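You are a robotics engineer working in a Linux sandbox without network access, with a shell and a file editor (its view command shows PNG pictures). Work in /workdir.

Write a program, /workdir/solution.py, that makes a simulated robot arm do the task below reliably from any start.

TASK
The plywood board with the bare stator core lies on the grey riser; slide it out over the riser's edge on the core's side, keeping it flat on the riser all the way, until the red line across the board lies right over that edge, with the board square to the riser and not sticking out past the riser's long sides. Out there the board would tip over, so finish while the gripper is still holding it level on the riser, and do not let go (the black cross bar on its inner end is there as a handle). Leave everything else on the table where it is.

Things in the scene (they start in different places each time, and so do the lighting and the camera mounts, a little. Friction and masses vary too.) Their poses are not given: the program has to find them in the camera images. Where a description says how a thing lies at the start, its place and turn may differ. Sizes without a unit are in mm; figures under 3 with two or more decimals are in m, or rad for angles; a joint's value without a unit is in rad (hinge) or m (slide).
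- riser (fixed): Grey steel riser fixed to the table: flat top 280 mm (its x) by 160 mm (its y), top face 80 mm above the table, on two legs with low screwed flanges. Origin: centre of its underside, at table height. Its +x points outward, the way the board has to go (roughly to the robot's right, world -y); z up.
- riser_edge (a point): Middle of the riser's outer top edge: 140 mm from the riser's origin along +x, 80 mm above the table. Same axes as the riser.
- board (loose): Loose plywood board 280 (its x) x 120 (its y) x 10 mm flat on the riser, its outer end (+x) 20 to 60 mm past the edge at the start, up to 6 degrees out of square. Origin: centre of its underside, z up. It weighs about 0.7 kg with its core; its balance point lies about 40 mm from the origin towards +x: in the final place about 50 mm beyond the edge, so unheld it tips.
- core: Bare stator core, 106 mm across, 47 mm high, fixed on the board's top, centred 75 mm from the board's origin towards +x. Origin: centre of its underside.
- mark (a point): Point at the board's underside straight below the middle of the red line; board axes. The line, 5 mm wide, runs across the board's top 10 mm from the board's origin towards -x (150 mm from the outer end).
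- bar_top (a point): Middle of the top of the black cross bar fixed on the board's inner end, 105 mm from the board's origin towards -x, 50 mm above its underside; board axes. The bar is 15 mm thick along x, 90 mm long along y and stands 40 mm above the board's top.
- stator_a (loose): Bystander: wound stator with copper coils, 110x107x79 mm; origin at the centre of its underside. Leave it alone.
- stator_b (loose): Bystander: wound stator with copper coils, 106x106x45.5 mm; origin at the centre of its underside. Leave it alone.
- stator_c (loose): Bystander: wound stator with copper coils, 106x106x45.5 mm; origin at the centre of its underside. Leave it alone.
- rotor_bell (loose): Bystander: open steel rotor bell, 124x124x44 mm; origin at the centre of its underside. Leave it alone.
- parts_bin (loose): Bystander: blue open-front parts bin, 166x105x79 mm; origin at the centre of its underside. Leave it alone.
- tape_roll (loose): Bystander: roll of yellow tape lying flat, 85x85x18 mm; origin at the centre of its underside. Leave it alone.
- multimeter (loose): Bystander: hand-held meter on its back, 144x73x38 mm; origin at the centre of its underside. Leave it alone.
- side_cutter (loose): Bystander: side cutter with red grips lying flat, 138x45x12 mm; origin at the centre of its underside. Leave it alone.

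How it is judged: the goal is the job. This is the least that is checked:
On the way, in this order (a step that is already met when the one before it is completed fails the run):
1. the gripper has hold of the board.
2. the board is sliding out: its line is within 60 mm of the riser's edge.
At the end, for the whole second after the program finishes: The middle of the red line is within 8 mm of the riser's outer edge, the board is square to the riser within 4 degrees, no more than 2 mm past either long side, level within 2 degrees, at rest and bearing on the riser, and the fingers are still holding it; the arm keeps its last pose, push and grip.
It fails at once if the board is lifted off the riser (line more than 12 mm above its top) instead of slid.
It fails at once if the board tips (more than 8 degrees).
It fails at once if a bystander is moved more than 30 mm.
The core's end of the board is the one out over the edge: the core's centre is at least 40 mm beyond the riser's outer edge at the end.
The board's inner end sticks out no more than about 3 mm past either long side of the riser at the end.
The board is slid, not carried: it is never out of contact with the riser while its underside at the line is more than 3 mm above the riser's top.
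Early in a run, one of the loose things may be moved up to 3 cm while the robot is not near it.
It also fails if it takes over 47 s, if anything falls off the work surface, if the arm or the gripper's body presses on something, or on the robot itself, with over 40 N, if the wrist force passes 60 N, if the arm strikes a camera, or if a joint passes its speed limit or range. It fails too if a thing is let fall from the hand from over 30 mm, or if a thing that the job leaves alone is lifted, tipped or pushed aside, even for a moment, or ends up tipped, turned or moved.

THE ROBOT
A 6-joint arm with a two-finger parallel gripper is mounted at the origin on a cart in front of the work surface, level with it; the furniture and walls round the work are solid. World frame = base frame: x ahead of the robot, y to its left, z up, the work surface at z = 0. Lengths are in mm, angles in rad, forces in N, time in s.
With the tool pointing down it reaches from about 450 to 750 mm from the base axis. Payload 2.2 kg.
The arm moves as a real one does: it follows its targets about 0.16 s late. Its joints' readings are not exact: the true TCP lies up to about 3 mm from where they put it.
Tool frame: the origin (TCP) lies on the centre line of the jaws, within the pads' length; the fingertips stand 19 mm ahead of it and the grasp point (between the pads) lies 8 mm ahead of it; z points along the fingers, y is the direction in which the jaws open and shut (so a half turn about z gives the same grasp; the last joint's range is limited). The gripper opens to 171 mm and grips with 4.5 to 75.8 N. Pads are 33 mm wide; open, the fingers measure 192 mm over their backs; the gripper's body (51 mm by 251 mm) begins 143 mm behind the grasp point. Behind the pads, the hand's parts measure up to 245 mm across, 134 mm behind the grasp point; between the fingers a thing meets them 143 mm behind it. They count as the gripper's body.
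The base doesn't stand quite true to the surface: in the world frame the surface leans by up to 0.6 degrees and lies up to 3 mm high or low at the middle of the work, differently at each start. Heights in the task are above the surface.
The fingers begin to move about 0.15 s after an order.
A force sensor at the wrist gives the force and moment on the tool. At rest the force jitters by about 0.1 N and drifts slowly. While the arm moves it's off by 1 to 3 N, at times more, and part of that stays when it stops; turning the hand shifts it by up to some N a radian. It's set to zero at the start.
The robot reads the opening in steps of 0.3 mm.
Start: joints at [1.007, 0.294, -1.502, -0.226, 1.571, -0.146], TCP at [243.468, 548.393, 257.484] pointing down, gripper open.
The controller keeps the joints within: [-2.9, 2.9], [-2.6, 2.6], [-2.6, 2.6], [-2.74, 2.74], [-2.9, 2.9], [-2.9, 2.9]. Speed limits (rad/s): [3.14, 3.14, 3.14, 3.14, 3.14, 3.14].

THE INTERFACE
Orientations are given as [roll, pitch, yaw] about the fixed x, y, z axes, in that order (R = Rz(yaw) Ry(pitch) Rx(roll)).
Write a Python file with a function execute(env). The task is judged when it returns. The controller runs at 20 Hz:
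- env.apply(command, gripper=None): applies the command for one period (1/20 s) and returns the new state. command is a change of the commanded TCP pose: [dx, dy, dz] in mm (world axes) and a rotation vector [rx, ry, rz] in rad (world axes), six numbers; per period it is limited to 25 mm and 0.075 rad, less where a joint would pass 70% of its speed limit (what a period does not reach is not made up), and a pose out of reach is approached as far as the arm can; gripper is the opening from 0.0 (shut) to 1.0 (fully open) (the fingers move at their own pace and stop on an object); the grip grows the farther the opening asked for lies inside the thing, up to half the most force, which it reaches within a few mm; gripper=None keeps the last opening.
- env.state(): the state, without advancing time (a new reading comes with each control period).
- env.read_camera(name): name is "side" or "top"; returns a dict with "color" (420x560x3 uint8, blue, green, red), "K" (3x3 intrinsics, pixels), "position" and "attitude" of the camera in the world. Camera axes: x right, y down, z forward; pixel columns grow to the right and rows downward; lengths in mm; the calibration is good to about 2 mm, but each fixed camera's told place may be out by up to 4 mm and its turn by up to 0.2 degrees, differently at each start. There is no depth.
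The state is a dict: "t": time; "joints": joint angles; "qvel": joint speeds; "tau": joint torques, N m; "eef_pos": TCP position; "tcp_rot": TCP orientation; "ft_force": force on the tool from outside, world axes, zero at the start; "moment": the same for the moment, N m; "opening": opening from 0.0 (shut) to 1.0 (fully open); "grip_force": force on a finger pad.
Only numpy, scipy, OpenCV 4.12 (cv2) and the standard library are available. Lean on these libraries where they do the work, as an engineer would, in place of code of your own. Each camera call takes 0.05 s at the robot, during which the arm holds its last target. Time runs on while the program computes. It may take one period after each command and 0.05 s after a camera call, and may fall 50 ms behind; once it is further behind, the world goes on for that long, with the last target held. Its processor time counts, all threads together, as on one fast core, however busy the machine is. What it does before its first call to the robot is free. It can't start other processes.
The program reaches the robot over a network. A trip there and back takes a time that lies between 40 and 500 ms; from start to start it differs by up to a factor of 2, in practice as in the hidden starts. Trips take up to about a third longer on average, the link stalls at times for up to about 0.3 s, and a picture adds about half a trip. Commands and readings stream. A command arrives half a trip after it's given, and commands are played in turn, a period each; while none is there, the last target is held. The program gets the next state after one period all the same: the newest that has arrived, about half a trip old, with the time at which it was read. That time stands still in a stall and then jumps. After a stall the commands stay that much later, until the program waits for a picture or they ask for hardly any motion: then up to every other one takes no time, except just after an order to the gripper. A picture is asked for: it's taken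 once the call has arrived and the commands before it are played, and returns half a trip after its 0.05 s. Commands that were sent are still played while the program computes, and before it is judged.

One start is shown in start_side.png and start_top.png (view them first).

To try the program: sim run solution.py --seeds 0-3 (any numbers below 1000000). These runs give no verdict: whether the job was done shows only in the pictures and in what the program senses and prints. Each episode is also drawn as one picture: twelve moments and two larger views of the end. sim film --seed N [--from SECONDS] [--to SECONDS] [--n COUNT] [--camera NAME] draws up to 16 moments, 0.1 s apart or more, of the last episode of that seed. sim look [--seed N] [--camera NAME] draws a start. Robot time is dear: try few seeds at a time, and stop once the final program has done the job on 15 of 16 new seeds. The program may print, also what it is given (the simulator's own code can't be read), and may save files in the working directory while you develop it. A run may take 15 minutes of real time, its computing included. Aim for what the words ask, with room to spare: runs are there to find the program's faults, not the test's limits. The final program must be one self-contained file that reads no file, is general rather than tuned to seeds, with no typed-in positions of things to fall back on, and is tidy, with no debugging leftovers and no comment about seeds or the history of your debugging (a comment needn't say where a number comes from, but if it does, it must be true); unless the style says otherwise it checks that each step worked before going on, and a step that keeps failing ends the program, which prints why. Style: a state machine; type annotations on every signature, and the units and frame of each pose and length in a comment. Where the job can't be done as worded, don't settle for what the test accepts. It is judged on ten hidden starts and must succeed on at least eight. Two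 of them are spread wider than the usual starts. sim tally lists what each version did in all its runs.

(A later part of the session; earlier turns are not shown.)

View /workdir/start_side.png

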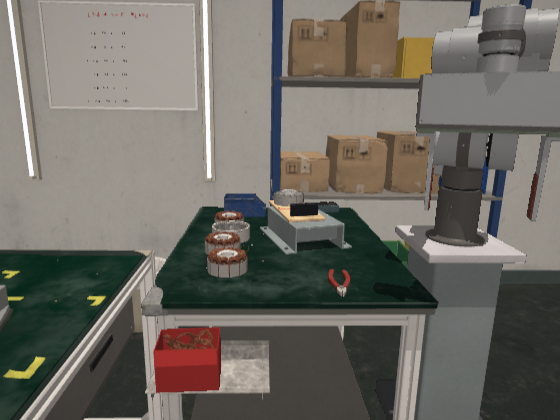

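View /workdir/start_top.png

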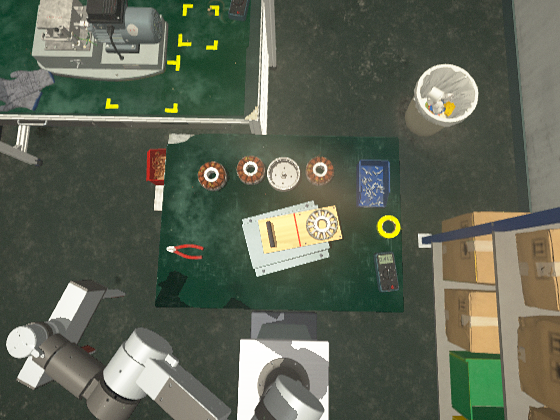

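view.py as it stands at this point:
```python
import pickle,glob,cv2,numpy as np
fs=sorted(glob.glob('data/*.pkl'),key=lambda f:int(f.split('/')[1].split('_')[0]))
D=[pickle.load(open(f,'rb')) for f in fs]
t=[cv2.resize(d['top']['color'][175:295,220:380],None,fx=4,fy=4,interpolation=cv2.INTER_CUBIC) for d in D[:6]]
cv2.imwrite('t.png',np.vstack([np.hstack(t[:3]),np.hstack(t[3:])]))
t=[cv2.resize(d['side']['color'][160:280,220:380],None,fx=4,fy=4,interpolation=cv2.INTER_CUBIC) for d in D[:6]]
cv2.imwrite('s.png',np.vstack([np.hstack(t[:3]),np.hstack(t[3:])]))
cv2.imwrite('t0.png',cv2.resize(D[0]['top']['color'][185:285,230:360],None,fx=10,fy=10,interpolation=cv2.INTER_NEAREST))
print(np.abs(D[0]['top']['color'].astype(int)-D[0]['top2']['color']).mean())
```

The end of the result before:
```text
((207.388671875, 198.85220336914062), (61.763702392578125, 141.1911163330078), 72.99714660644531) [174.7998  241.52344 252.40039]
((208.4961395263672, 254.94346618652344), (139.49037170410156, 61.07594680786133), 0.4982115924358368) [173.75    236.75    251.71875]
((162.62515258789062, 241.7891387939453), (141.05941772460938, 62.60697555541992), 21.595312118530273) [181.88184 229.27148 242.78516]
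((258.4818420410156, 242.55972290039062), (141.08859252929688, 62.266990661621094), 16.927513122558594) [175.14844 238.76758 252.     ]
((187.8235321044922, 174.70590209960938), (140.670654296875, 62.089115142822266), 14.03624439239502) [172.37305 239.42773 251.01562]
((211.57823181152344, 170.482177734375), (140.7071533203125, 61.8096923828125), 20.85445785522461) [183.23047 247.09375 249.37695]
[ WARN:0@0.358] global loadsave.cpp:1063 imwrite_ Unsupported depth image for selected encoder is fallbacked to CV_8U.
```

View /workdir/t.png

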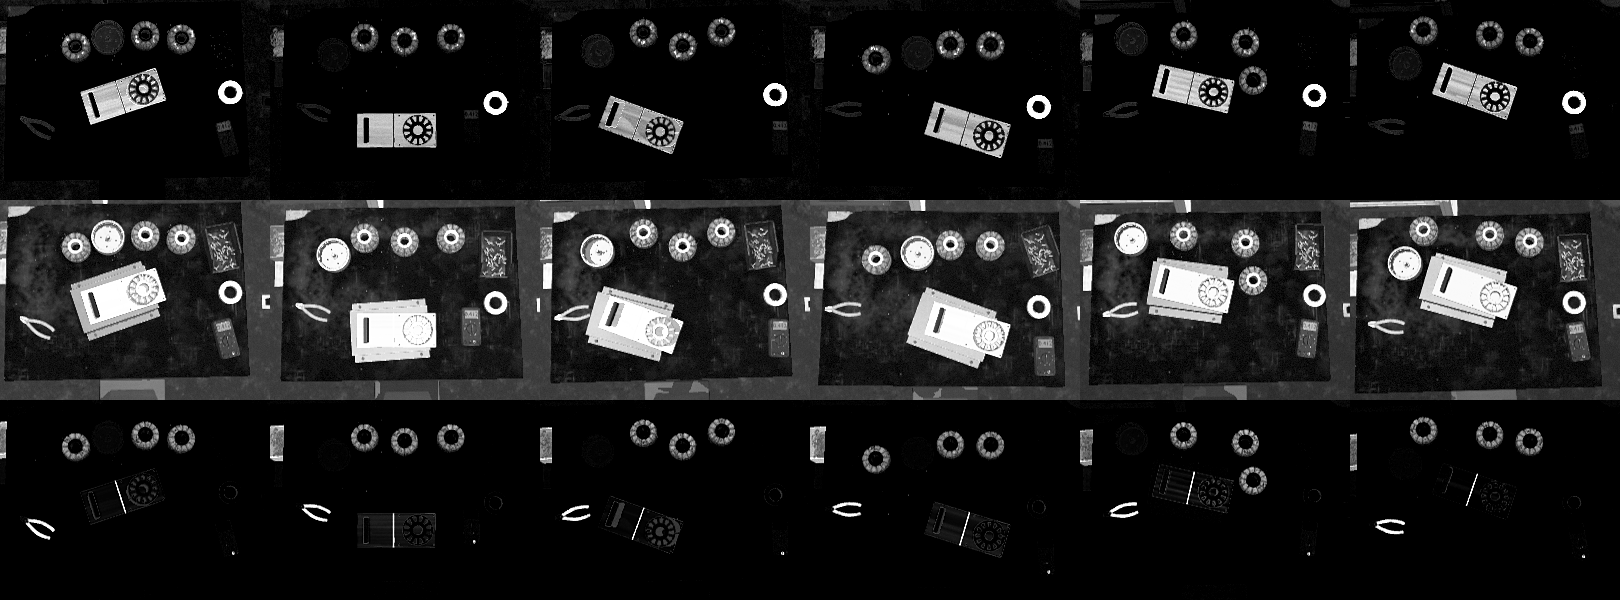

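```bash
cd /workdir; cat > percep.py <<'E'
"""Slide the stator board out over the riser's edge and keep holding it there.

Units: mm, rad, N, s.  World frame = robot base frame.  A "plane pose" is
[x mm, y mm, yaw rad] of a thing's origin, in the world frame unless said otherwise.
Camera errors are common to riser and board, so the slide is planned from the board's
pose relative to the riser, both taken from the top camera.
"""
from __future__ import annotations

from dataclasses import dataclass
from enum import Enum, auto
from typing import Any, Callable

import cv2
import numpy as np
from scipy.ndimage import map_coordinates
from scipy.optimize import least_squares
from scipy.spatial.transform import Rotation

Array = np.ndarray

# Riser, mm, riser frame (origin at table height).
RISER_HALF_X = 140.0
RISER_HALF_Y = 80.0
RISER_TOP = 80.0
FLANGE_HALF_Y = 110.0  # measured in the top camera's pictures
FLANGE_TOP = 4.0       # estimated from the side camera's pictures

# Board, mm: x and y in the board frame, heights above the table.
BOARD_HALF_X = 140.0
BOARD_HALF_Y = 60.0
BOARD_TOP = RISER_TOP + 10.0
LINE_X = -10.0
BAR_X = -105.0
BAR_THICKNESS = 15.0


class StepFailed(Exception):
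    """A step did not have the effect it should."""


# ---------------------------------------------------------------- plane geometry

def turn(yaw: float) -> Array:
    """2x2 rotation by yaw (rad)."""
    return np.array([[np.cos(yaw), -np.sin(yaw)], [np.sin(yaw), np.cos(yaw)]])


def compose(parent: Array, local: Array) -> Array:
    """Plane pose `local` (mm, rad; parent's frame) in the frame that `parent` is given in."""
    return np.append(parent[:2] + turn(parent[2]) @ local[:2], parent[2] + local[2])


def relative(parent: Array, pose: Array) -> Array:
    """Plane pose `pose` in the frame of `parent` (mm, rad; both given in one frame)."""
    return np.append(turn(-parent[2]) @ (pose[:2] - parent[:2]), pose[2] - parent[2])


# ---------------------------------------------------------------- vision

class Picture:
    """A camera picture as three colour-cue images that can be sampled at world points."""

    PLYWOOD, RED, BRIGHT = range(3)

    def __init__(self, frame: dict[str, Any]) -> None:
        blue, green, red = cv2.split(frame["color"].astype(np.float32))
        self.cues = (np.clip(np.minimum(red, green) - blue, 0, 80), red - green, red)
        self.position = np.asarray(frame["position"], float)  # mm, world
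        rotation = Rotation.from_euler("xyz", frame["attitude"]).as_matrix()
        self.projection = rotation @ np.asarray(frame["K"], float).T

    def sample(self, cue: int, xy: Array, z: float) -> Array:
        """Cue values at the points xy (..., 2) at height z (mm, world)."""
        offset = self.position @ self.projection - z * self.projection[2]
        ray = xy @ self.projection[:2] - offset
        pixel = [ray[..., 1] / ray[..., 2], ray[..., 0] / ray[..., 2]]
        return map_coordinates(self.cues[cue], pixel, order=1)


@dataclass(frozen=True)
class Feature:
    """A straight, level edge or stripe on a thing."""

    start: tuple[float, float]  # mm, thing's frame; the thing lies left of start -> end
    end: tuple[float, float]    # mm, thing's frame
    z: float                    # mm above the table
    cue: int
    contrast: float             # least response, in grey levels, that counts as seen
    stripe: bool = False

    def points(self, spacing: float) -> tuple[Array, Array]:
        """Sample points (mm) and the outward unit normal, in the thing's frame."""
        along = np.subtract(self.end, self.start)
        length = float(np.linalg.norm(along))
        count = max(2, round(length / spacing))
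        shares = (np.arange(count) + 0.5) / count
        return self.start + np.outer(shares, along), np.array([along[1], -along[0]]) / length

    def response(self, picture: Picture, xy: Array, normal: Array, reach: float) -> Array:
        """Contrast across the feature at xy, taken `reach` to each side (mm, world)."""
        if self.stripe:
            reach += 2.0
        inner = picture.sample(self.cue, xy - reach * normal, self.z)
        outer = picture.sample(self.cue, xy + reach * normal, self.z)
        if self.stripe:
            return picture.sample(self.cue, xy, self.z) - (inner + outer) / 2
        return inner - outer


def board_features() -> list[Feature]:
    """The outline of the board's top, and its red line."""
    x, y, z = BOARD_HALF_X, BOARD_HALF_Y, BOARD_TOP
    corners = [(-x, -y), (x, -y), (x, y), (-x, y)]
    outline = [Feature(corners[i - 1], corners[i], z, Picture.PLYWOOD, 18) for i in range(4)]
    return outline + [Feature((LINE_X, 4 - y), (LINE_X, y - 4), z, Picture.RED, 35, stripe=True)]


def riser_features() -> list[Feature]:
    """The edges of the riser that stand out against the dark table."""
    x, y, wide = RISER_HALF_X, RISER_HALF_Y, FLANGE_HALF_Y
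    features = []
    for s in (1, -1):
        for start, end, z in (((x, -y), (x, y), RISER_TOP),
                              ((x, wide), (-x, wide), FLANGE_TOP),
                              ((x, wide - 14), (x, wide - 2), FLANGE_TOP),
                              ((x, 2 - wide), (x, 14 - wide), FLANGE_TOP)):
            features.append(Feature((s * start[0], s * start[1]), (s * end[0], s * end[1]),
                                    z, Picture.BRIGHT, 35))
    return features


BOARD = board_features()
RISER = riser_features()


def search(picture: Picture, features: list[Feature], centre: Array, span: Array) -> Array:
    """Best plane pose on a coarse grid within +-span (mm, mm, rad; its axes) of `centre`."""
    steps = [np.linspace(-s, s, 2 * round(s / step) + 1) for s, step in zip(span, (4, 4, 0.035))]
    shifts = np.stack(np.meshgrid(steps[0], steps[1]), axis=-1).reshape(-1, 2)
    origins = centre[:2] + shifts @ turn(centre[2]).T
    yaws = centre[2] + steps[2]
    scores = np.zeros((len(yaws), len(origins)))
    for feature in features:
        points, normal = feature.points(14.0)
        for score, yaw in zip(scores, yaws):
            xy = origins[:, None] + points @ turn(yaw).T
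            response = feature.response(picture, xy, turn(yaw) @ normal, 4.0)
            score += np.clip(response / feature.contrast, 0, 2.5).sum(axis=1)
    best_yaw, best_origin = np.unravel_index(scores.argmax(), scores.shape)
    return np.append(origins[best_origin], yaws[best_yaw])


def trace(picture: Picture, features: list[Feature], pose: Array) -> tuple[Array, Array, Array]:
    """Find the features near plane pose `pose`.

    Returns the model points and normals (mm, thing's frame) that are seen, and how far
    along its normal each one is seen (mm).
    """
    offsets = np.linspace(-6, 6, 49)
    found = []
    for feature in features:
        points, normal = feature.points(3.0)
        world_normal = turn(pose[2]) @ normal
        xy = (pose[:2] + points @ turn(pose[2]).T)[:, None] + np.outer(offsets, world_normal)
        response = feature.response(picture, xy, world_normal, 2.5)
        peak = response.max(axis=1)
        weight = np.clip(response - 0.6 * peak[:, None], 0, None)
        seen = (peak > feature.contrast) & (weight[:, 0] == 0) & (weight[:, -1] == 0)
        distance = weight[seen] @ offsets / weight[seen].sum(axis=1)
        found.append((points[seen], np.tile(normal, (seen.sum(), 1)), distance))
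    points, normals, distances = (np.concatenate(part) for part in zip(*found))
    return points, normals, distances


def fit(picture: Picture, features: list[Feature], pose: Array) -> tuple[Array, float]:
    """Refine a plane pose; also returns the share of the features that agrees with it.

    The share is zero unless both lengthwise and crosswise features agree.
    """
    for _ in range(3):
        points, normals, distances = trace(picture, features, pose)
        if len(points) < 20:
            return pose, 0.0
        lever = points[:, 0] * normals[:, 1] - points[:, 1] * normals[:, 0]
        jacobian = np.column_stack([normals, lever])
        result = least_squares(lambda step: jacobian @ step - distances, np.zeros(3),
                               loss="cauchy", x_scale=[1, 1, 0.01])
        pose = compose(pose, result.x)
    agreeing = np.abs(normals[np.abs(result.fun) < 2.0])
    if agreeing.sum(axis=0).min() < 12:
        return pose, 0.0
    return pose, len(agreeing) / sum(len(f.points(3.0)[0]) for f in features)


def board_candidates(picture: Picture) -> list[Array]:
    """Plane poses of board-sized plywood patches, +x taken towards the robot's right."""
    cell, corner = 2.5, np.array([250.0, -550.0])  # mm, world: a map of the arm's work area
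    grid = corner + cell * np.stack(np.meshgrid(np.arange(300), np.arange(440)), axis=-1)
    plywood = picture.sample(Picture.PLYWOOD, grid, BOARD_TOP)
    poses = []
    for level in (25, 35, 15):
        mask = cv2.morphologyEx((plywood > level).astype(np.uint8), cv2.MORPH_CLOSE,
                                np.ones((5, 5), np.uint8))
        for contour in cv2.findContours(mask, cv2.RETR_EXTERNAL, cv2.CHAIN_APPROX_SIMPLE)[0]:
            middle, size, degrees = cv2.minAreaRect(contour)
            if 200 < cell * max(size) < 420 and 90 < cell * min(size) < 220:
                yaw = np.radians(degrees + (90 if size[1] > size[0] else 0)) % np.pi - np.pi
                poses.append(np.append(corner + cell * np.array(middle), yaw))
    return poses
E
cat > t2.py <<'E'
import percep as P, vis, pickle,glob,time,numpy as np,cv2
np.set_printoptions(precision=2,suppress=True)
out=[]
for f in sorted(glob.glob('data/*.pkl')):
  d=pickle.load(open(f,'rb'))
  for k in('top','top2'):
    p=P.Picture(d[k]); t=time.time()
    c=P.board_candidates(p)
    b,s=P.fit(p,P.BOARD,P.search(p,P.BOARD,c[0],np.array([20,20,.1])))
    t1=time.time()
    r,s2=P.fit(p,P.RISER,P.search(p,P.RISER,P.compose(b,np.array([-40,0,0])),np.array([60,48,.21])))
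    t2=time.time()
    rel=P.relative(r,b)
    print(f,len(c),b*[1,1,57.3],round(s,2),r*[1,1,57.3],round(s2,2),rel*[1,1,57.3],round(t1-t,2),round(t2-t1,2))
  print('  B',[ (len(x[2]),round(float(np.median(x[2])),1)) for x in (P.trace(p,[ft],b) for ft in P.BOARD)])
  print('  R',[ (len(x[2]),round(float(np.median(x[2])),1)) for x in (P.trace(p,[ft],r) for ft in P.RISER)])
  v=vis.Pic(d['top']); im=cv2.resize(d['top']['color'],None,fx=5,fy=5,interpolation=cv2.INTER_CUBIC)
  for F,po in((P.BOARD,b),(P.RISER,r)):
    for ft in F:
      q=ft.points(6)[0]@P.turn(po[2]).T+po[:2]
      for u in v.project(np.c_[q,np.full(len(q),ft.z)]): cv2.circle(im,tuple(int(x) for x in np.round(u*5+2)),1,(255,0,255),-1)
  u=(v.project(np.r_[r[:2],80])*5).astype(int); out.append(im[u[1]-240:u[1]+240,u[0]-280:u[0]+340])
cv2.imwrite('t.png',np.vstack([np.hstack(out[:3]),np.hstack(out[3:6])]))
E
python3 t2.py 2>&1 | grep -v -i -e warn -e "ret" -e "return"
```

View /workdir/t.png

```text
data/0_90044.pkl 3 [552.45  35.21 -73.  ] 0.96 [543.09  66.48 -71.99] 0.87 [32.64 -0.76 -1.01] 0.04 0.08
data/0_90044.pkl 3 [552.46  35.2  -72.99] 0.96 [543.11  66.47 -71.99] 0.88 [32.62 -0.78 -1.01] 0.02 0.08
  B [(40, -0.1), (93, 0.7), (37, 0.5), (89, 0.7), (37, -0.4)]
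  R [(23, -0.3), (93, 0.5), (4, -0.6), (4, -0.4), (53, -0.2), (93, 0.4), (4, 0.6), (4, 0.3)]
data/1_90089.pkl 3 [440.76  33.44 -90.56] 0.99 [441.2   57.1  -86.52] 0.87 [23.59 -1.87 -4.04] 0.03 0.09
data/1_90089.pkl 3 [440.78  33.42 -90.55] 0.98 [441.2   57.1  -86.52] 0.87 [23.62 -1.86 -4.04] 0.03 0.12
  B [(40, -0.6), (93, -0.4), (38, -0.1), (93, -0.5), (37, -0.5)]
  R [(22, -1.3), (93, 0.6), (4, -1.5), (4, -0.2), (53, -0.5), (93, 0.5), (4, 0.6), (4, 0.3)]
data/2_90151.pkl 3 [ 465.94  125.32 -111.56] 0.95 [ 473.91  169.31 -106.4 ] 0.87 [44.45  4.77 -5.16] 0.03 0.11
data/2_90151.pkl 3 [ 465.93  125.32 -111.56] 0.95 [ 473.9   169.32 -106.39] 0.87 [44.45  4.77 -5.17] 0.02 0.1
  B [(39, 0.1), (92, 0.6), (38, 0.5), (92, 0.5), (37, -0.3)]
  R [(25, 0.6), (93, 0.8), (4, -0.2), (4, -0.6), (53, 0.0), (92, 0.9), (4, 1.2), (4, 1.2)]
data/3_90376.pkl 3 [ 464.77  -66.85 -106.84] 0.98 [ 474.44  -14.01 -109.5 ] 0.87 [53.04  8.52  2.66] 0.02 0.09
data/3_90376.pkl 3 [ 464.78  -66.84 -106.83] 0.98 [ 474.46  -14.01 -109.49] 0.86 [53.03  8.49  2.66] 0.02 0.09
  B [(40, 0.3), (93, 0.2), (38, 0.4), (92, 0.3), (37, -0.2)]
  R [(19, 0.7), (93, 1.0), (4, -0.1), (4, 0.1), (53, -0.0), (93, 0.9), (4, 0.7), (4, 0.5)]
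data/4_95194.pkl 3 [ 600.46   74.69 -103.96] 0.97 [606.45  96.19 -98.68] 0.9 [22.16 -2.68 -5.28] 0.02 0.09
data/4_95194.pkl 3 [ 600.47   74.69 -103.95] 0.97 [606.45  96.19 -98.68] 0.89 [22.16 -2.67 -5.27] 0.02 0.09
  B [(40, -0.3), (93, 0.1), (37, -0.1), (88, 0.1), (37, -0.2)]
  R [(25, -0.6), (92, 0.6), (4, -1.7), (4, -2.1), (53, -0.4), (93, 0.5), (4, 0.0), (4, 0.6)]
data/5_95482.pkl 3 [ 608.35   27.12 -110.62] 0.96 [ 623.74   68.69 -106.99] 0.89 [44.25 -2.57 -3.63] 0.02 0.09
data/5_95482.pkl 3 [ 608.34   27.14 -110.62] 0.97 [ 623.75   68.7  -106.99] 0.89 [44.25 -2.6  -3.63] 0.03 0.09
  B [(39, -0.3), (91, -0.1), (40, -0.0), (91, -0.1), (37, -0.5)]
  R [(24, -1.1), (93, 0.6), (4, -0.4), (4, -0.1), (53, -0.2), (93, 0.6), (4, -0.3), (4, -0.4)]
```

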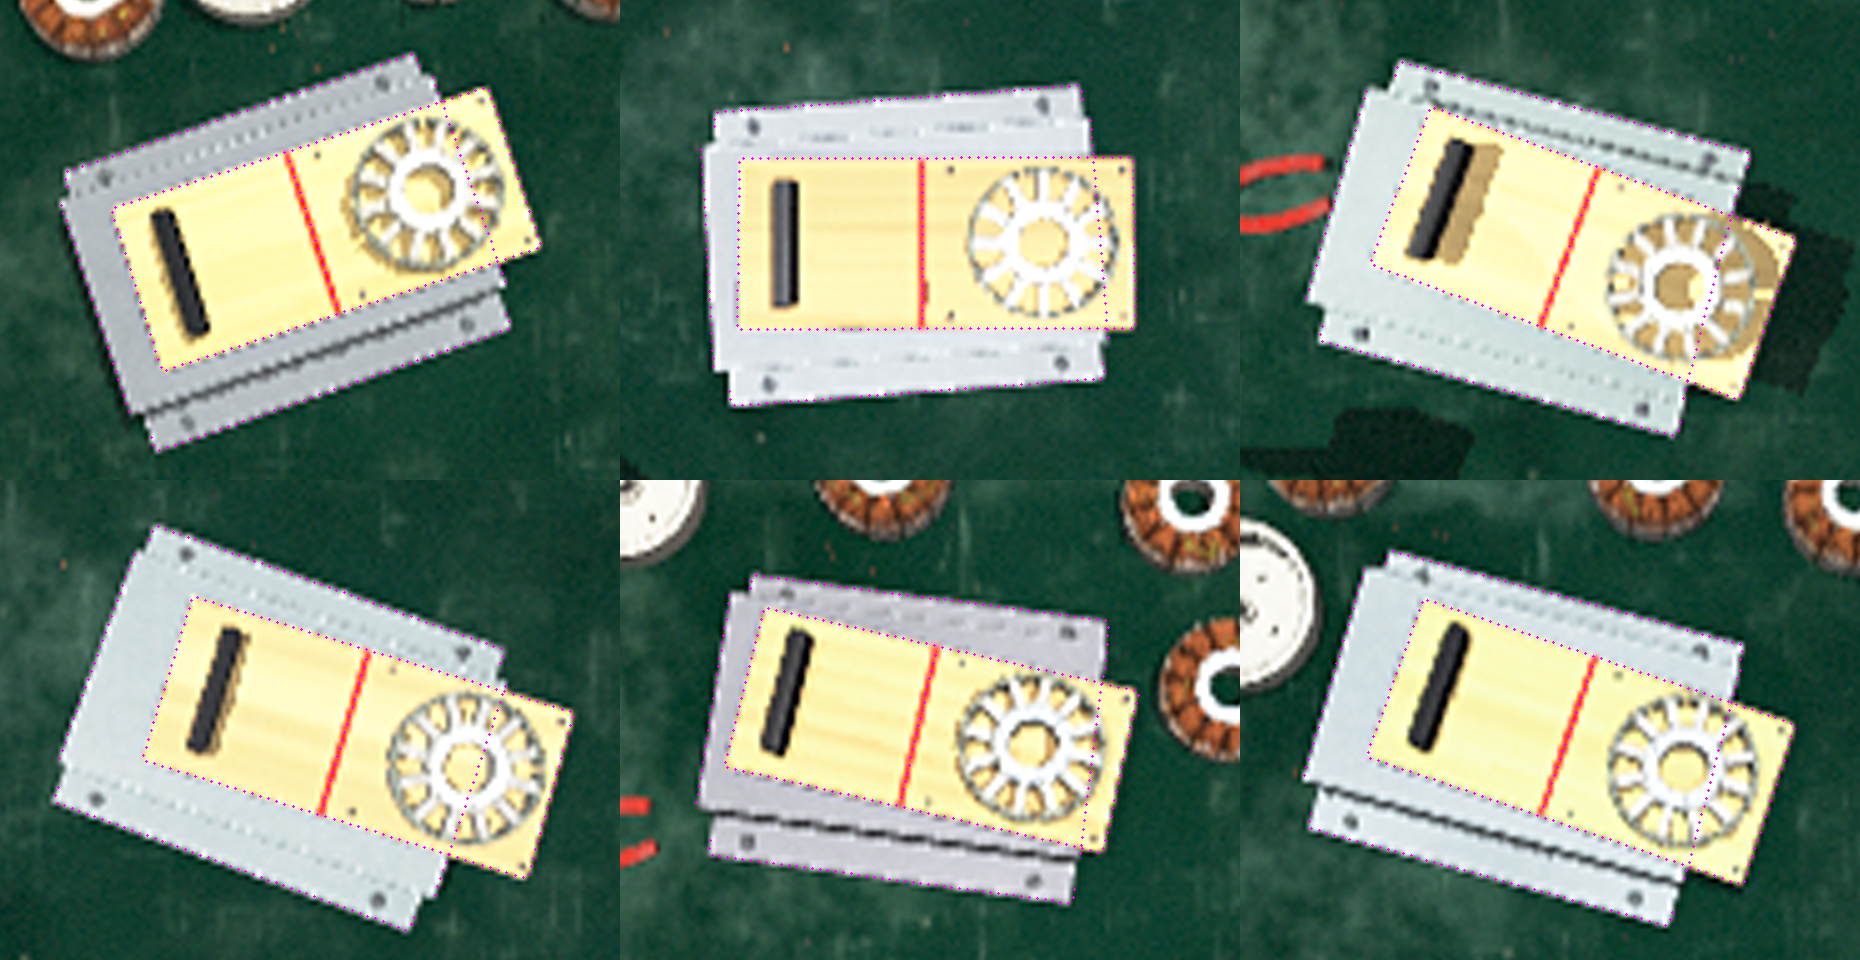

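```bash
cd /workdir; mkdir -p logs; cp percep.py exp.py; cat >> exp.py <<'E'

import pickle,time
def execute(env):
    np.set_printoptions(precision=1,suppress=True)
    log=[];pics=[]; cmd=np.zeros(6); tag=['']
    def ap(c,g=None):
        s=env.apply(c,g); cmd[:]+=c; log.append((tag[0],cmd.copy(),s)); return s
    def hold(n,g=None):
        for _ in range(n): s=ap(np.zeros(6),g)
        return s
    def look():
        f=env.read_camera('top'); pics.append(f); return Picture(f)
    def R(s): return Rotation.from_euler('xyz',s['tcp_rot'])
    def move(d,T,g=None):
        n=int(T*20); u=np.linspace(0,1,n+1); u=u*u*(3-2*u)
        for k in np.diff(u): ap(d*k,g)
    def goto(p,yaw,T,g=None):
        s=env.state(); Rg=Rotation.from_euler('xyz',[np.pi,0,yaw])
        move(np.r_[p-s['eef_pos'],(Rg*R(s).inv()).as_rotvec()],T,g); s=hold(16)
        print(tag[0],s['t'],'err',s['eef_pos']-p,np.degrees((R(s)*Rg.inv()).as_rotvec()),s['ft_force'])
    p=look()
    b,s=fit(p,BOARD,search(p,BOARD,board_candidates(p)[0],np.array([20,20,.1])))
    r,s2=fit(p,RISER,search(p,RISER,compose(b,np.array([-40,0,0])),np.array([60,48,.21])))
    def see():
        p=look(); bb,s=fit(p,BOARD,search(p,BOARD,b,np.array([40,40,.1]))); print('see',relative(r,bb)*[1,1,57.3],s); return bb
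    print(relative(r,b)*[1,1,57.3])
    bar=compose(b,np.array([BAR_X,0,np.pi/2]))
    tag[0]='hover';goto(np.r_[bar[:2],190],bar[2],2.5,0.45)
    b=see(); bar=compose(b,np.array([BAR_X,0,np.pi/2]))
    tag[0]='down';goto(np.r_[bar[:2],120],bar[2],1.5)
    tag[0]='down2';goto(np.r_[bar[:2],120],bar[2],.5)
    b=see()
    tag[0]='close'
    for g in np.linspace(.45,0,20): ap(np.zeros(6),g)
    hold(20); b=see()
    tag[0]='press'; f0=env.state()['ft_force'][2]
    for i in range(60):
        s=ap(np.array([0,0,-.1,0,0,0]))
        if s['ft_force'][2]-f0>8: break
    tag[0]='held';hold(20)
    goal=compose(r,np.array([150,0,0])); a=compose(goal,np.array([BAR_X,0,0]))-compose(b,np.array([BAR_X,0,0]))
    tag[0]='slide';move(np.array([a[0],a[1],0,0,0,a[2]]),5)
    tag[0]='end';hold(30); b=goal; see(); pics.append(env.read_camera('side'))
    pickle.dump((log,pics,r),open(f'/workdir/logs/{int(time.time()*100)}.pkl','wb'))
E
cat > show.py <<'E'
import pickle,glob,sys,numpy as np,cv2
from scipy.spatial.transform import Rotation as Ro
np.set_printoptions(precision=2,suppress=True,linewidth=200,floatmode='fixed')
fs=sorted(glob.glob('logs/*.pkl'))[-int(sys.argv[1]):]; rows=[]
for f in fs:
    log,pics,r=pickle.load(open(f,'rb')); print(f)
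    Rr=Ro.from_euler('z',r[2]).inv()
    p0=np.array([243.468,548.393,257.484])
    for i,(tag,c,s) in enumerate(log):
        if i%4==0 and tag not in('hover',):
            z=Ro.from_euler('xyz',s['tcp_rot']).as_matrix()[:,2]
            print(f"{tag:6s}{s['t']:6.2f} cz{c[2]+p0[2]:7.2f} p",Rr.apply(s['eef_pos']-[r[0],r[1],0]),'tilt',np.degrees(Rr.apply(z)[:2]),'F',Rr.apply(s['ft_force']),'M',Rr.apply(s['moment']),f"o{s['opening']*171:.1f} g{s['grip_force']:.1f}")
    rows.append(np.hstack([cv2.resize(p['color'][140:320,200:400],None,fx=1.6,fy=1.6,interpolation=cv2.INTER_CUBIC) for p in pics[-6:]]))
cv2.imwrite('t.png',np.vstack(rows))
E
sim run exp.py --seeds 0-1; python3 show.py 2
```

View /workdir/t.png

```text
seed 0: ran (20.75 s, 0.07 s of it while the program computed)
  peaks (forces smoothed over 0.04 s; joint_speed as a share of its limit): {'wrist_N': 16.88, 'joint_speed': 0.23}
  printed:
    [53.   8.5  2.7]
    hover 3.625 err [2.8 4.7 6.3] [-0.4 -0.8  0. ] [ 0.1 -0.4 -0.1]
    see [54.   8.7  2.7] 0.5808580858085809
    down 6.25 err [0.1 0.  0.1] [ 0. -0. -0.] [ 0.3 -0.4 -0.1]
    down2 7.55 err [-0.1  0.  -0.1] [ 0.  0. -0.] [ 0.3 -0.3  0.1]
    see [54.   8.5  2.9] 0.5742574257425742
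    see [53.5  8.3  2.7] 0.5643564356435643
    see [146.5   0.8  -0.4] 0.5478547854785478
seed 1: ran (20.14 s, 0.09 s of it while the program computed)
  peaks (forces smoothed over 0.04 s; joint_speed as a share of its limit): {'wrist_N': 13.93, 'joint_speed': 0.18}
  printed:
    [32.6 -0.8 -1. ]
    hover 3.55 err [2.9 4.7 6.3] [ 0.1 -0.9  0. ] [-0.1  0.5  0.1]
    see [33.1 -1.2 -0.9] 0.5907590759075908
    down 6.1083 err [ 0.1 -0.   0.1] [-0. -0. -0.] [-0.6  0.2  0.3]
    down2 7.4083 err [-0.  -0.1 -0.1] [-0.  0. -0.] [-0.5  0.   0.3]
    see [33.3 -0.9 -1.1] 0.6039603960396039
    see [28.3 -0.9 -1.2] 0.6006600660066007
    see [147.    2.4   0.1] 0.49174917491749176
seed 0 drawn, picture: /workdir/pics/film_8_0.png
seed 1 drawn, picture: /workdir/pics/film_8_1.png
2 run
logs/179921335556.pkl
down    3.94 cz 194.16 p [-75.75   5.29 196.30] tilt [0.15 0.89] F [-0.44 -0.10 -0.09] M [-0.04 -0.01  0.01] o77.1 g0.0
down    4.15 cz 185.78 p [-75.48   6.15 196.23] tilt [0.18 1.01] F [-0.20  0.06  0.40] M [-0.03 -0.01  0.01] o77.1 g0.0
down    4.35 cz 173.05 p [-75.36   5.33 190.47] tilt [0.15 0.88] F [-0.30 -0.30  0.63] M [-0.06 -0.00  0.00] o77.1 g0.0
down    4.56 cz 158.15 p [-74.86   4.37 179.03] tilt [0.11 0.70] F [-0.12  0.14  0.61] M [-0.05 -0.02  0.00] o77.1 g0.0
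down    4.76 cz 143.25 p [-74.18   3.45 165.02] tilt [0.08 0.52] F [0.38 0.01 0.30] M [-0.04 -0.01  0.00] o77.1 g0.0
down    4.96 cz 130.52 p [-73.36   2.49 150.08] tilt [0.06 0.33] F [ 0.34 -1.10 -0.06] M [-0.04 -0.02  0.00] o77.1 g0.0
down    5.15 cz 122.13 p [-72.67   1.63 136.84] tilt [0.03 0.17] F [ 0.05 -0.14  0.47] M [-0.03 -0.02  0.00] o77.1 g0.0
down    5.36 cz 119.99 p [-72.11   0.88 125.87] tilt [0.01 0.04] F [ 0.30 -0.40 -0.06] M [-0.03 -0.01 -0.00] o77.1 g0.0
down    5.56 cz 119.99 p [-71.86   0.55 120.90] tilt [ 0.00 -0.01] F [ 0.05  0.15 -0.02] M [-0.02 -0.02 -0.00] o77.1 g0.0
down    5.74 cz 119.99 p [-71.77   0.82 120.54] tilt [0.02 0.05] F [-0.32 -0.41  0.14] M [-0.02 -0.02  0.00] o77.1 g0.0
down    5.93 cz 119.99 p [-71.79   0.66 120.23] tilt [0.01 0.02] F [-0.10 -0.38  0.04] M [-0.01 -0.02 -0.00] o77.1 g0.0
down2   6.16 cz 119.99 p [-71.80   0.57 120.07] tilt [0.01 0.01] F [-0.11 -0.26  0.12] M [-0.03 -0.02 -0.01] o77.1 g0.0
down2   6.35 cz 119.95 p [-71.80   0.55 120.02] tilt [0.01 0.00] F [-0.10 -0.52 -0.06] M [-0.02 -0.01  0.00] o77.1 g0.0
down2   6.55 cz 119.91 p [-71.81   0.52 119.98] tilt [ 0.00 -0.00] F [-0.30 -0.41  0.16] M [-0.02 -0.01  0.00] o77.1 g0.0
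down2   6.76 cz 119.91 p [-71.82   0.48 119.93] tilt [ 0.00 -0.01] F [-0.40 -0.48  0.28] M [-0.03 -0.01  0.00] o77.1 g0.0
down2   6.96 cz 119.91 p [-71.82   0.47 119.91] tilt [ 0.00 -0.01] F [-0.46 -0.43  0.17] M [-0.02 -0.02  0.00] o77.1 g0.0
down2   7.12 cz 119.91 p [-71.82   0.47 119.91] tilt [ 0.00 -0.01] F [-0.29 -0.35  0.36] M [-0.03 -0.01 -0.00] o77.1 g0.0
down2   7.36 cz 119.91 p [-71.82   0.47 119.91] tilt [ 0.00 -0.01] F [-0.21 -0.52  0.29] M [-0.03 -0.02  0.01] o77.1 g0.0
close   7.80 cz 119.91 p [-71.82   0.46 119.90] tilt [ 0.00 -0.01] F [-0.30 -0.52  0.41] M [-0.02 -0.01  0.01] o77.1 g0.0
close   7.99 cz 119.91 p [-71.82   0.47 119.91] tilt [ 0.00 -0.01] F [-0.30 -0.23  0.33] M [-0.02 -0.01  0.00] o77.1 g0.0
close   8.20 cz 119.91 p [-71.82   0.47 119.91] tilt [ 0.00 -0.01] F [-0.36 -0.26  0.08] M [-0.02 -0.02 -0.00] o63.6 g0.0
close   8.39 cz 119.91 p [-71.82   0.47 119.91] tilt [ 0.00 -0.01] F [-0.14 -0.39  0.21] M [-0.02 -0.02  0.01] o48.0 g0.0
close   8.59 cz 119.91 p [-71.82   0.47 119.90] tilt [ 0.00 -0.01] F [-0.24 -0.33  0.21] M [-0.02 -0.01  0.01] o31.8 g0.0
close   8.81 cz 119.91 p [-70.95   0.33 119.92] tilt [ 0.11 -0.03] F [ 0.74 -0.38  0.57] M [-0.13 -0.09 -0.07] o14.8 g38.0
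close   9.01 cz 119.91 p [-71.15   0.37 119.92] tilt [ 0.08 -0.03] F [ 0.47 -0.99  0.69] M [-0.19 -0.06 -0.06] o14.8 g37.9
close   9.19 cz 119.91 p [-71.16   0.36 119.92] tilt [ 0.08 -0.03] F [ 0.52 -0.83  0.70] M [-0.17 -0.07 -0.06] o14.8 g37.9
close   9.40 cz 119.91 p [-71.16   0.36 119.92] tilt [ 0.08 -0.03] F [ 0.59 -0.76  0.51] M [-0.16 -0.08 -0.05] o14.8 g37.9
close   9.61 cz 119.91 p [-71.16   0.37 119.92] tilt [ 0.08 -0.03] F [ 0.50 -0.80  0.66] M [-0.16 -0.09 -0.05] o14.8 g37.9
press  10.05 cz 119.61 p [-71.16   0.36 119.92] tilt [ 0.08 -0.03] F [ 0.35 -0.82  0.78] M [-0.16 -0.08 -0.06] o14.8 g37.9
press  10.26 cz 119.21 p [-71.16   0.42 119.92] tilt [ 0.08 -0.01] F [ 0.34 -2.37  3.00] M [-0.69 -0.06 -0.09] o14.8 g37.9
press  10.46 cz 118.81 p [-71.19   0.76 119.91] tilt [0.07 0.04] F [ 0.18 -3.79  6.35] M [-1.20 -0.04 -0.24] o14.8 g37.9
press  10.64 cz 118.41 p [-71.20   1.10 119.90] tilt [0.07 0.10] F [ 0.22 -3.62  7.56] M [-1.30  0.03 -0.33] o14.8 g37.9
held   10.85 cz 118.11 p [-71.20   1.47 119.90] tilt [0.07 0.16] F [-0.44 -3.90  9.56] M [-1.51  0.14 -0.34] o14.8 g37.9
held   11.06 cz 118.11 p [-71.19   1.81 119.89] tilt [0.07 0.22] F [-0.43 -4.14 10.79] M [-1.69  0.19 -0.33] o14.8 g37.9
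held   11.26 cz 118.11 p [-71.19   1.81 119.89] tilt [0.07 0.22] F [-0.72 -5.50 12.82] M [-2.13  0.27 -0.33] o14.8 g37.9
held   11.44 cz 118.11 p [-71.19   1.87 119.89] tilt [0.07 0.23] F [-0.32 -4.54 11.89] M [-1.84  0.23 -0.34] o14.8 g37.9
held   11.66 cz 118.11 p [-71.19   1.87 119.89] tilt [0.07 0.23] F [-0.43 -4.52 12.09] M [-1.87  0.22 -0.34] o14.8 g37.9
slide  11.85 cz 118.11 p [-71.19   1.87 119.89] tilt [0.07 0.23] F [-0.41 -4.60 12.02] M [-1.86  0.23 -0.34] o14.8 g37.9
slide  12.03 cz 118.11 p [-71.19   1.87 119.89] tilt [0.07 0.23] F [-0.37 -4.49 12.02] M [-1.87  0.23 -0.34] o14.8 g37.9
slide  12.25 cz 118.11 p [-71.19   1.87 119.89] tilt [0.07 0.23] F [-0.76 -4.59 12.09] M [-1.90  0.26 -0.37] o14.8 g37.9
slide  12.45 cz 118.11 p [-71.07   2.08 119.88] tilt [-0.08  0.28] F [-2.94 -3.61 12.28] M [-1.51  0.69 -0.41] o14.8 g37.9
slide  12.64 cz 118.11 p [-70.00   2.30 119.87] tilt [-0.21  0.33] F [-4.93 -1.38 10.86] M [-0.82  0.95 -0.20] o14.8 g37.9
slide  12.86 cz 118.11 p [-66.59   2.30 119.87] tilt [-0.21  0.34] F [-4.76 -0.43 10.15] M [-0.60  0.90 -0.06] o14.8 g37.9
slide  13.04 cz 118.11 p [-62.80   2.31 119.86] tilt [-0.21  0.35] F [-4.62 -0.49 10.41] M [-0.64  0.89 -0.07] o14.8 g37.9
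slide  13.25 cz 118.11 p [-57.74   2.31 119.85] tilt [-0.20  0.36] F [-4.86  0.24  9.93] M [-0.67  0.88 -0.07] o14.8 g37.9
slide  13.46 cz 118.11 p [-52.00   2.31 119.84] tilt [-0.19  0.37] F [-4.30 -0.30  9.73] M [-0.70  0.89 -0.09] o14.8 g37.9
slide  13.66 cz 118.11 p [-45.97   2.26 119.83] tilt [-0.19  0.37] F [-4.32  0.01  9.58] M [-0.70  0.91 -0.09] o14.8 g37.9
slide  13.86 cz 118.11 p [-39.50   2.21 119.82] tilt [-0.18  0.37] F [-4.71 -0.10  8.87] M [-0.71  0.91 -0.09] o14.8 g37.9
slide  14.06 cz 118.11 p [-32.68   2.16 119.81] tilt [-0.18  0.37] F [-4.36 -0.24  9.59] M [-0.71  0.93 -0.09] o14.8 g37.9
slide  14.24 cz 118.11 p [-26.19   2.11 119.80] tilt [-0.17  0.37] F [-4.59 -0.33 10.23] M [-0.72  0.94 -0.10] o14.8 g37.9
slide  14.45 cz 118.11 p [-18.66   2.05 119.79] tilt [-0.17  0.37] F [-5.20 -0.91  9.46] M [-0.72  0.95 -0.10] o14.8 g37.9
slide  14.65 cz 118.11 p [-11.34   1.99 119.77] tilt [-0.16  0.37] F [-4.23 -0.42  9.94] M [-0.71  0.95 -0.11] o14.8 g37.9
slide  14.83 cz 118.11 p [ -4.66   1.94 119.76] tilt [-0.16  0.38] F [-4.61 -0.26  9.90] M [-0.73  0.96 -0.10] o14.8 g37.9
slide  15.06 cz 118.11 p [  3.42   1.88 119.75] tilt [-0.15  0.38] F [-4.70 -0.17  9.92] M [-0.74  0.98 -0.11] o14.8 g37.9
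slide  15.24 cz 118.11 p [  9.80   1.83 119.74] tilt [-0.15  0.38] F [-4.57 -0.23  9.59] M [-0.74  0.98 -0.11] o14.8 g37.9
slide  15.46 cz 118.11 p [ 17.03   1.78 119.73] tilt [-0.14  0.38] F [-4.36 -0.55 10.16] M [-0.73  1.00 -0.12] o14.8 g37.9
slide  15.66 cz 118.11 p [ 23.28   1.73 119.72] tilt [-0.14  0.38] F [-4.89 -0.64  9.85] M [-0.73  1.01 -0.12] o14.8 g37.9
slide  15.84 cz 118.11 p [ 28.23   1.70 119.72] tilt [-0.14  0.38] F [-4.44 -0.70  9.96] M [-0.74  1.04 -0.11] o14.8 g37.9
slide  16.05 cz 118.11 p [ 33.61   1.65 119.71] tilt [-0.13  0.38] F [-4.50 -0.77 10.11] M [-0.74  1.02 -0.12] o14.8 g37.9
slide  16.23 cz 118.11 p [ 37.83   1.62 119.70] tilt [-0.13  0.38] F [-4.77 -0.52 10.29] M [-0.73  1.03 -0.13] o14.8 g37.9
slide  16.45 cz 118.11 p [ 42.00   1.58 119.69] tilt [-0.13  0.38] F [-4.53 -0.30 10.29] M [-0.73  1.03 -0.13] o14.8 g37.9
slide  16.65 cz 118.11 p [ 44.97   1.56 119.69] tilt [-0.13  0.38] F [-4.63 -0.46 10.51] M [-0.74  1.04 -0.12] o14.8 g37.9
end    16.86 cz 118.11 p [ 47.04   1.54 119.69] tilt [-0.12  0.38] F [-4.57 -0.39 10.21] M [-0.74  1.04 -0.12] o14.8 g37.9
end    17.05 cz 118.11 p [ 47.97   1.54 119.69] tilt [-0.12  0.38] F [-4.44 -0.52 10.51] M [-0.73  1.03 -0.13] o14.8 g37.9
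end    17.25 cz 118.11 p [ 48.10   1.54 119.69] tilt [-0.13  0.38] F [-4.63 -0.49 10.45] M [-0.75  1.06 -0.13] o14.8 g37.9
end    17.44 cz 118.11 p [ 48.10   1.54 119.69] tilt [-0.13  0.38] F [-4.68 -0.60 10.59] M [-0.76  1.06 -0.13] o14.8 g37.9
end    17.65 cz 118.11 p [ 48.10   1.53 119.69] tilt [-0.13  0.38] F [-4.67 -0.70 10.51] M [-0.75  1.07 -0.14] o14.8 g37.9
end    17.85 cz 118.11 p [ 48.10   1.53 119.69] tilt [-0.13  0.38] F [-4.72 -0.53 10.65] M [-0.77  1.08 -0.13] o14.8 g37.9
end    18.06 cz 118.11 p [ 48.10   1.53 119.69] tilt [-0.13  0.38] F [-4.69 -0.43 10.63] M [-0.77  1.07 -0.14] o14.8 g37.9
end    18.25 cz 118.11 p [ 48.10   1.53 119.69] tilt [-0.13  0.38] F [-4.57 -0.50 10.66] M [-0.76  1.07 -0.13] o14.8 g37.9
logs/179921335595.pkl
down    4.10 cz 194.12 p [-57.02   4.86 196.26] tilt [0.10 0.89] F [ 0.49  0.20 -0.05] M [-0.02 -0.03 -0.01] o77.1 g0.0
down    4.30 cz 185.74 p [-57.09   5.26 196.32] tilt [0.09 0.94] F [0.36 0.29 0.02] M [-0.05 -0.04  0.00] o77.1 g0.0
down    4.50 cz 173.02 p [-56.83   5.37 192.52] tilt [0.07 0.92] F [0.30 0.62 0.09] M [-0.02 -0.03 -0.01] o77.1 g0.0
down    4.70 cz 158.13 p [-56.07   4.99 183.52] tilt [0.07 0.77] F [0.70 0.38 0.59] M [-0.01 -0.04 -0.01] o77.1 g0.0
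down    4.90 cz 143.24 p [-54.98   4.62 170.46] tilt [0.07 0.58] F [0.49 0.88 0.23] M [-0.02 -0.04  0.00] o77.1 g0.0
down    5.08 cz 130.52 p [-53.94   4.45 157.52] tilt [0.05 0.42] F [ 0.87  0.75 -0.62] M [ 0.00 -0.04 -0.01] o77.1 g0.0
down    5.30 cz 122.13 p [-52.62   4.20 141.20] tilt [0.03 0.23] F [ 0.31  1.06 -0.52] M [ 0.00 -0.03 -0.01] o77.1 g0.0
down    5.48 cz 120.00 p [-51.72   4.01 130.11] tilt [0.02 0.09] F [ 0.76  0.47 -0.14] M [ 0.01 -0.03 -0.00] o77.1 g0.0
down    5.69 cz 120.00 p [-51.06   3.82 122.18] tilt [ 0.01 -0.00] F [0.48 0.59 0.07] M [ 0.02 -0.05  0.00] o77.1 g0.0
down    5.90 cz 120.00 p [-51.00   4.08 120.57] tilt [-0.01  0.04] F [0.37 0.58 0.13] M [ 0.01 -0.03 -0.01] o77.1 g0.0
down    6.10 cz 120.00 p [-50.97   4.00 120.31] tilt [-0.01  0.03] F [-0.03  0.48  0.05] M [ 0.01 -0.04 -0.01] o77.1 g0.0
down2   6.29 cz 119.99 p [-50.93   3.90 120.11] tilt [-0.01  0.01] F [ 0.49  0.55 -0.14] M [ 0.01 -0.04 -0.01] o77.1 g0.0
down2   6.50 cz 119.93 p [-50.91   3.86 120.04] tilt [-0.01  0.00] F [ 0.02  0.60 -0.08] M [ 0.01 -0.03 -0.01] o77.1 g0.0
down2   6.67 cz 119.86 p [-50.91   3.84 120.00] tilt [-0.01  0.00] F [0.18 0.55 0.05] M [ 0.01 -0.03 -0.01] o77.1 g0.0
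down2   6.89 cz 119.85 p [-50.89   3.77 119.90] tilt [-0.00 -0.01] F [0.32 0.64 0.21] M [ 0.01 -0.04 -0.00] o77.1 g0.0
down2   7.11 cz 119.85 p [-50.88   3.74 119.86] tilt [-0.00 -0.02] F [ 0.11  0.28 -0.19] M [ 0.01 -0.03 -0.01] o77.1 g0.0
down2   7.28 cz 119.85 p [-50.88   3.73 119.85] tilt [-0.00 -0.02] F [ 0.02  0.54 -0.02] M [ 0.01 -0.03 -0.01] o77.1 g0.0
down2   7.50 cz 119.85 p [-50.88   3.73 119.85] tilt [-0.00 -0.02] F [ 0.34  0.57 -0.08] M [ 0.01 -0.04 -0.01] o77.1 g0.0
close   8.02 cz 119.85 p [-50.88   3.74 119.86] tilt [-0.00 -0.02] F [0.27 0.55 0.06] M [ 0.01 -0.04 -0.00] o77.1 g0.0
close   8.22 cz 119.85 p [-50.88   3.73 119.85] tilt [-0.00 -0.02] F [ 0.27  0.62 -0.02] M [ 0.02 -0.03 -0.00] o77.1 g0.0
close   8.43 cz 119.85 p [-50.88   3.73 119.85] tilt [-0.00 -0.02] F [ 0.18  0.61 -0.23] M [ 0.01 -0.03 -0.01] o68.6 g0.0
close   8.64 cz 119.85 p [-50.88   3.73 119.85] tilt [-0.00 -0.02] F [ 0.24  0.33 -0.14] M [ 0.01 -0.03 -0.00] o51.6 g0.0
close   8.84 cz 119.85 p [-50.88   3.73 119.85] tilt [-0.00 -0.02] F [ 0.18  0.55 -0.03] M [ 0.01 -0.03 -0.01] o35.1 g0.0
close   9.02 cz 119.85 p [-50.88   3.73 119.85] tilt [-0.00 -0.02] F [ 0.12  0.53 -0.03] M [ 0.01 -0.03 -0.00] o21.1 g0.0
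close   9.23 cz 119.85 p [-50.39   3.86 119.83] tilt [ 0.06 -0.00] F [1.54 0.41 0.02] M [-0.00 -0.11  0.03] o14.8 g37.9
close   9.43 cz 119.85 p [-50.39   3.86 119.83] tilt [ 0.07 -0.00] F [1.66 0.59 0.25] M [-0.03 -0.14  0.03] o14.8 g37.9
close   9.62 cz 119.85 p [-50.39   3.86 119.83] tilt [ 0.07 -0.00] F [1.44 0.42 0.49] M [-0.05 -0.13  0.03] o14.8 g37.9
close   9.81 cz 119.85 p [-50.39   3.86 119.83] tilt [ 0.07 -0.00] F [1.71 0.34 0.34] M [-0.04 -0.13  0.03] o14.8 g37.9
press  10.38 cz 119.55 p [-50.39   3.86 119.83] tilt [ 0.07 -0.00] F [1.53 0.51 0.43] M [-0.03 -0.13  0.03] o14.8 g37.9
press  10.57 cz 119.15 p [-50.40   3.86 119.83] tilt [ 0.07 -0.00] F [ 1.99 -0.34  1.08] M [-0.23 -0.19  0.02] o14.8 g37.9
press  10.77 cz 118.75 p [-50.52   4.13 119.83] tilt [0.04 0.04] F [ 2.44 -1.98  4.83] M [-0.73 -0.40 -0.11] o14.8 g37.9
press  10.97 cz 118.35 p [-50.68   4.51 119.82] tilt [0.01 0.10] F [ 2.74 -2.39  7.33] M [-1.04 -0.46 -0.23] o14.8 g37.9
press  11.18 cz 117.95 p [-50.86   4.88 119.82] tilt [-0.02  0.16] F [ 2.32 -2.69  8.70] M [-1.21 -0.46 -0.28] o14.8 g37.9
held   11.38 cz 117.95 p [-51.00   5.21 119.81] tilt [-0.04  0.22] F [ 3.03 -4.27 12.34] M [-1.75 -0.55 -0.23] o14.8 g37.9
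held   11.57 cz 117.95 p [-51.07   5.43 119.81] tilt [-0.06  0.25] F [ 2.55 -3.95 12.38] M [-1.71 -0.52 -0.29] o14.8 g37.9
held   11.75 cz 117.95 p [-51.07   5.43 119.81] tilt [-0.05  0.26] F [ 2.80 -4.21 12.80] M [-1.83 -0.56 -0.29] o14.8 g37.9
held   11.97 cz 117.95 p [-51.07   5.43 119.81] tilt [-0.05  0.26] F [ 2.53 -4.44 12.69] M [-1.81 -0.57 -0.29] o14.8 g37.9
held   12.17 cz 117.95 p [-51.07   5.43 119.81] tilt [-0.05  0.26] F [ 2.67 -4.34 12.70] M [-1.82 -0.57 -0.29] o14.8 g37.9
slide  12.38 cz 117.95 p [-51.07   5.43 119.81] tilt [-0.05  0.26] F [ 2.53 -4.37 12.44] M [-1.82 -0.57 -0.29] o14.8 g37.9
slide  12.58 cz 117.95 p [-51.07   5.43 119.81] tilt [-0.05  0.26] F [ 2.52 -3.98 12.83] M [-1.76 -0.55 -0.29] o14.8 g37.9
slide  12.78 cz 117.95 p [-51.06   5.44 119.80] tilt [-0.12  0.26] F [ 1.51 -5.19 15.28] M [-2.06 -0.38 -0.25] o14.8 g37.9
slide  12.98 cz 117.95 p [-51.02   5.45 119.80] tilt [-0.31  0.26] F [-2.69 -0.31 10.44] M [-0.66  0.52 -0.22] o14.8 g37.9
slide  13.18 cz 117.95 p [-49.66   5.29 119.79] tilt [-0.38  0.25] F [-3.94  0.43  9.42] M [-0.42  0.72 -0.01] o14.8 g37.9
slide  13.35 cz 117.95 p [-47.18   5.22 119.78] tilt [-0.38  0.25] F [-3.72  0.76  9.23] M [-0.36  0.70  0.01] o14.8 g37.9
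slide  13.58 cz 117.95 p [-43.14   5.08 119.75] tilt [-0.37  0.25] F [-3.87  0.69  8.91] M [-0.34  0.70  0.01] o14.8 g37.9
slide  13.74 cz 117.95 p [-39.97   4.96 119.73] tilt [-0.37  0.25] F [-3.81  0.70  8.83] M [-0.34  0.70  0.01] o14.8 g37.9
slide  13.97 cz 117.95 p [-34.74   4.77 119.70] tilt [-0.37  0.25] F [-3.60 -0.08  9.58] M [-0.35  0.71  0.01] o14.8 g37.9
slide  14.18 cz 117.95 p [-29.83   4.59 119.67] tilt [-0.36  0.24] F [-4.00  0.38  8.69] M [-0.33  0.71 -0.00] o14.8 g37.9
slide  14.38 cz 117.95 p [-24.36   4.39 119.64] tilt [-0.36  0.24] F [-3.27  0.93  8.29] M [-0.33  0.69 -0.00] o14.8 g37.9
slide  14.58 cz 117.95 p [-18.85   4.19 119.61] tilt [-0.35  0.24] F [-3.86  0.86  7.65] M [-0.32  0.69 -0.00] o14.8 g37.9
slide  14.78 cz 117.95 p [-13.41   3.99 119.57] tilt [-0.35  0.24] F [-3.66  0.94  8.41] M [-0.32  0.70 -0.01] o14.8 g37.9
slide  14.96 cz 117.95 p [ -8.11   3.80 119.54] tilt [-0.34  0.23] F [-3.61  0.44  8.11] M [-0.32  0.70 -0.01] o14.8 g37.9
slide  15.18 cz 117.95 p [ -1.82   3.57 119.50] tilt [-0.34  0.23] F [-3.68  0.45  7.98] M [-0.32  0.69 -0.02] o14.8 g37.9
slide  15.38 cz 117.95 p [  3.95   3.36 119.47] tilt [-0.33  0.23] F [-3.24  1.02  7.55] M [-0.31  0.68 -0.02] o14.8 g37.9
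slide  15.55 cz 117.95 p [  8.90   3.17 119.44] tilt [-0.33  0.23] F [-2.82  0.75  7.05] M [-0.30  0.67 -0.03] o14.8 g37.9
slide  15.77 cz 117.95 p [ 14.84   2.96 119.41] tilt [-0.32  0.23] F [-3.48  1.01  7.32] M [-0.29  0.67 -0.03] o14.8 g37.9
slide  15.97 cz 117.95 p [ 20.04   2.77 119.38] tilt [-0.32  0.22] F [-3.77  0.66  6.87] M [-0.29  0.67 -0.03] o14.8 g37.9
slide  16.18 cz 117.95 p [ 25.10   2.58 119.35] tilt [-0.31  0.22] F [-3.25  0.61  7.06] M [-0.27  0.65 -0.04] o14.8 g37.9
slide  16.35 cz 117.95 p [ 29.00   2.44 119.33] tilt [-0.31  0.22] F [-2.97  0.62  7.07] M [-0.29  0.65 -0.02] o14.8 g37.9
slide  16.57 cz 117.95 p [ 33.46   2.28 119.31] tilt [-0.31  0.22] F [-3.20  0.66  6.65] M [-0.27  0.66 -0.03] o14.8 g37.9
slide  16.76 cz 117.95 p [ 36.38   2.18 119.30] tilt [-0.31  0.22] F [-3.46  0.38  6.69] M [-0.27  0.65 -0.03] o14.8 g37.9
slide  16.97 cz 117.95 p [ 39.24   2.08 119.29] tilt [-0.31  0.22] F [-2.69  0.69  6.59] M [-0.26  0.65 -0.03] o14.8 g37.9
slide  17.18 cz 117.95 p [ 41.41   2.01 119.29] tilt [-0.31  0.22] F [-3.23  0.69  6.87] M [-0.25  0.67 -0.03] o14.8 g37.9
end    17.35 cz 117.95 p [ 42.57   1.97 119.29] tilt [-0.31  0.22] F [-3.00  0.83  6.50] M [-0.26  0.67 -0.04] o14.8 g37.9
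end    17.58 cz 117.95 p [ 43.16   1.95 119.29] tilt [-0.31  0.22] F [-2.83  0.64  6.62] M [-0.27  0.67 -0.04] o14.8 g37.9
end    17.75 cz 117.95 p [ 43.18   1.95 119.30] tilt [-0.31  0.22] F [-2.92  0.70  6.46] M [-0.27  0.69 -0.03] o14.8 g37.9
end    17.97 cz 117.95 p [ 43.18   1.95 119.30] tilt [-0.31  0.22] F [-2.72  0.65  6.49] M [-0.27  0.70 -0.04] o14.8 g37.9
end    18.18 cz 117.95 p [ 43.18   1.95 119.30] tilt [-0.31  0.22] F [-3.04  0.86  6.46] M [-0.28  0.69 -0.05] o14.8 g37.9
end    18.36 cz 117.95 p [ 43.18   1.95 119.30] tilt [-0.31  0.22] F [-3.00  0.67  6.61] M [-0.28  0.70 -0.04] o14.8 g37.9
end    18.58 cz 117.95 p [ 43.18   1.96 119.30] tilt [-0.31  0.22] F [-2.81  0.78  6.61] M [-0.27  0.71 -0.04] o14.8 g37.9
```

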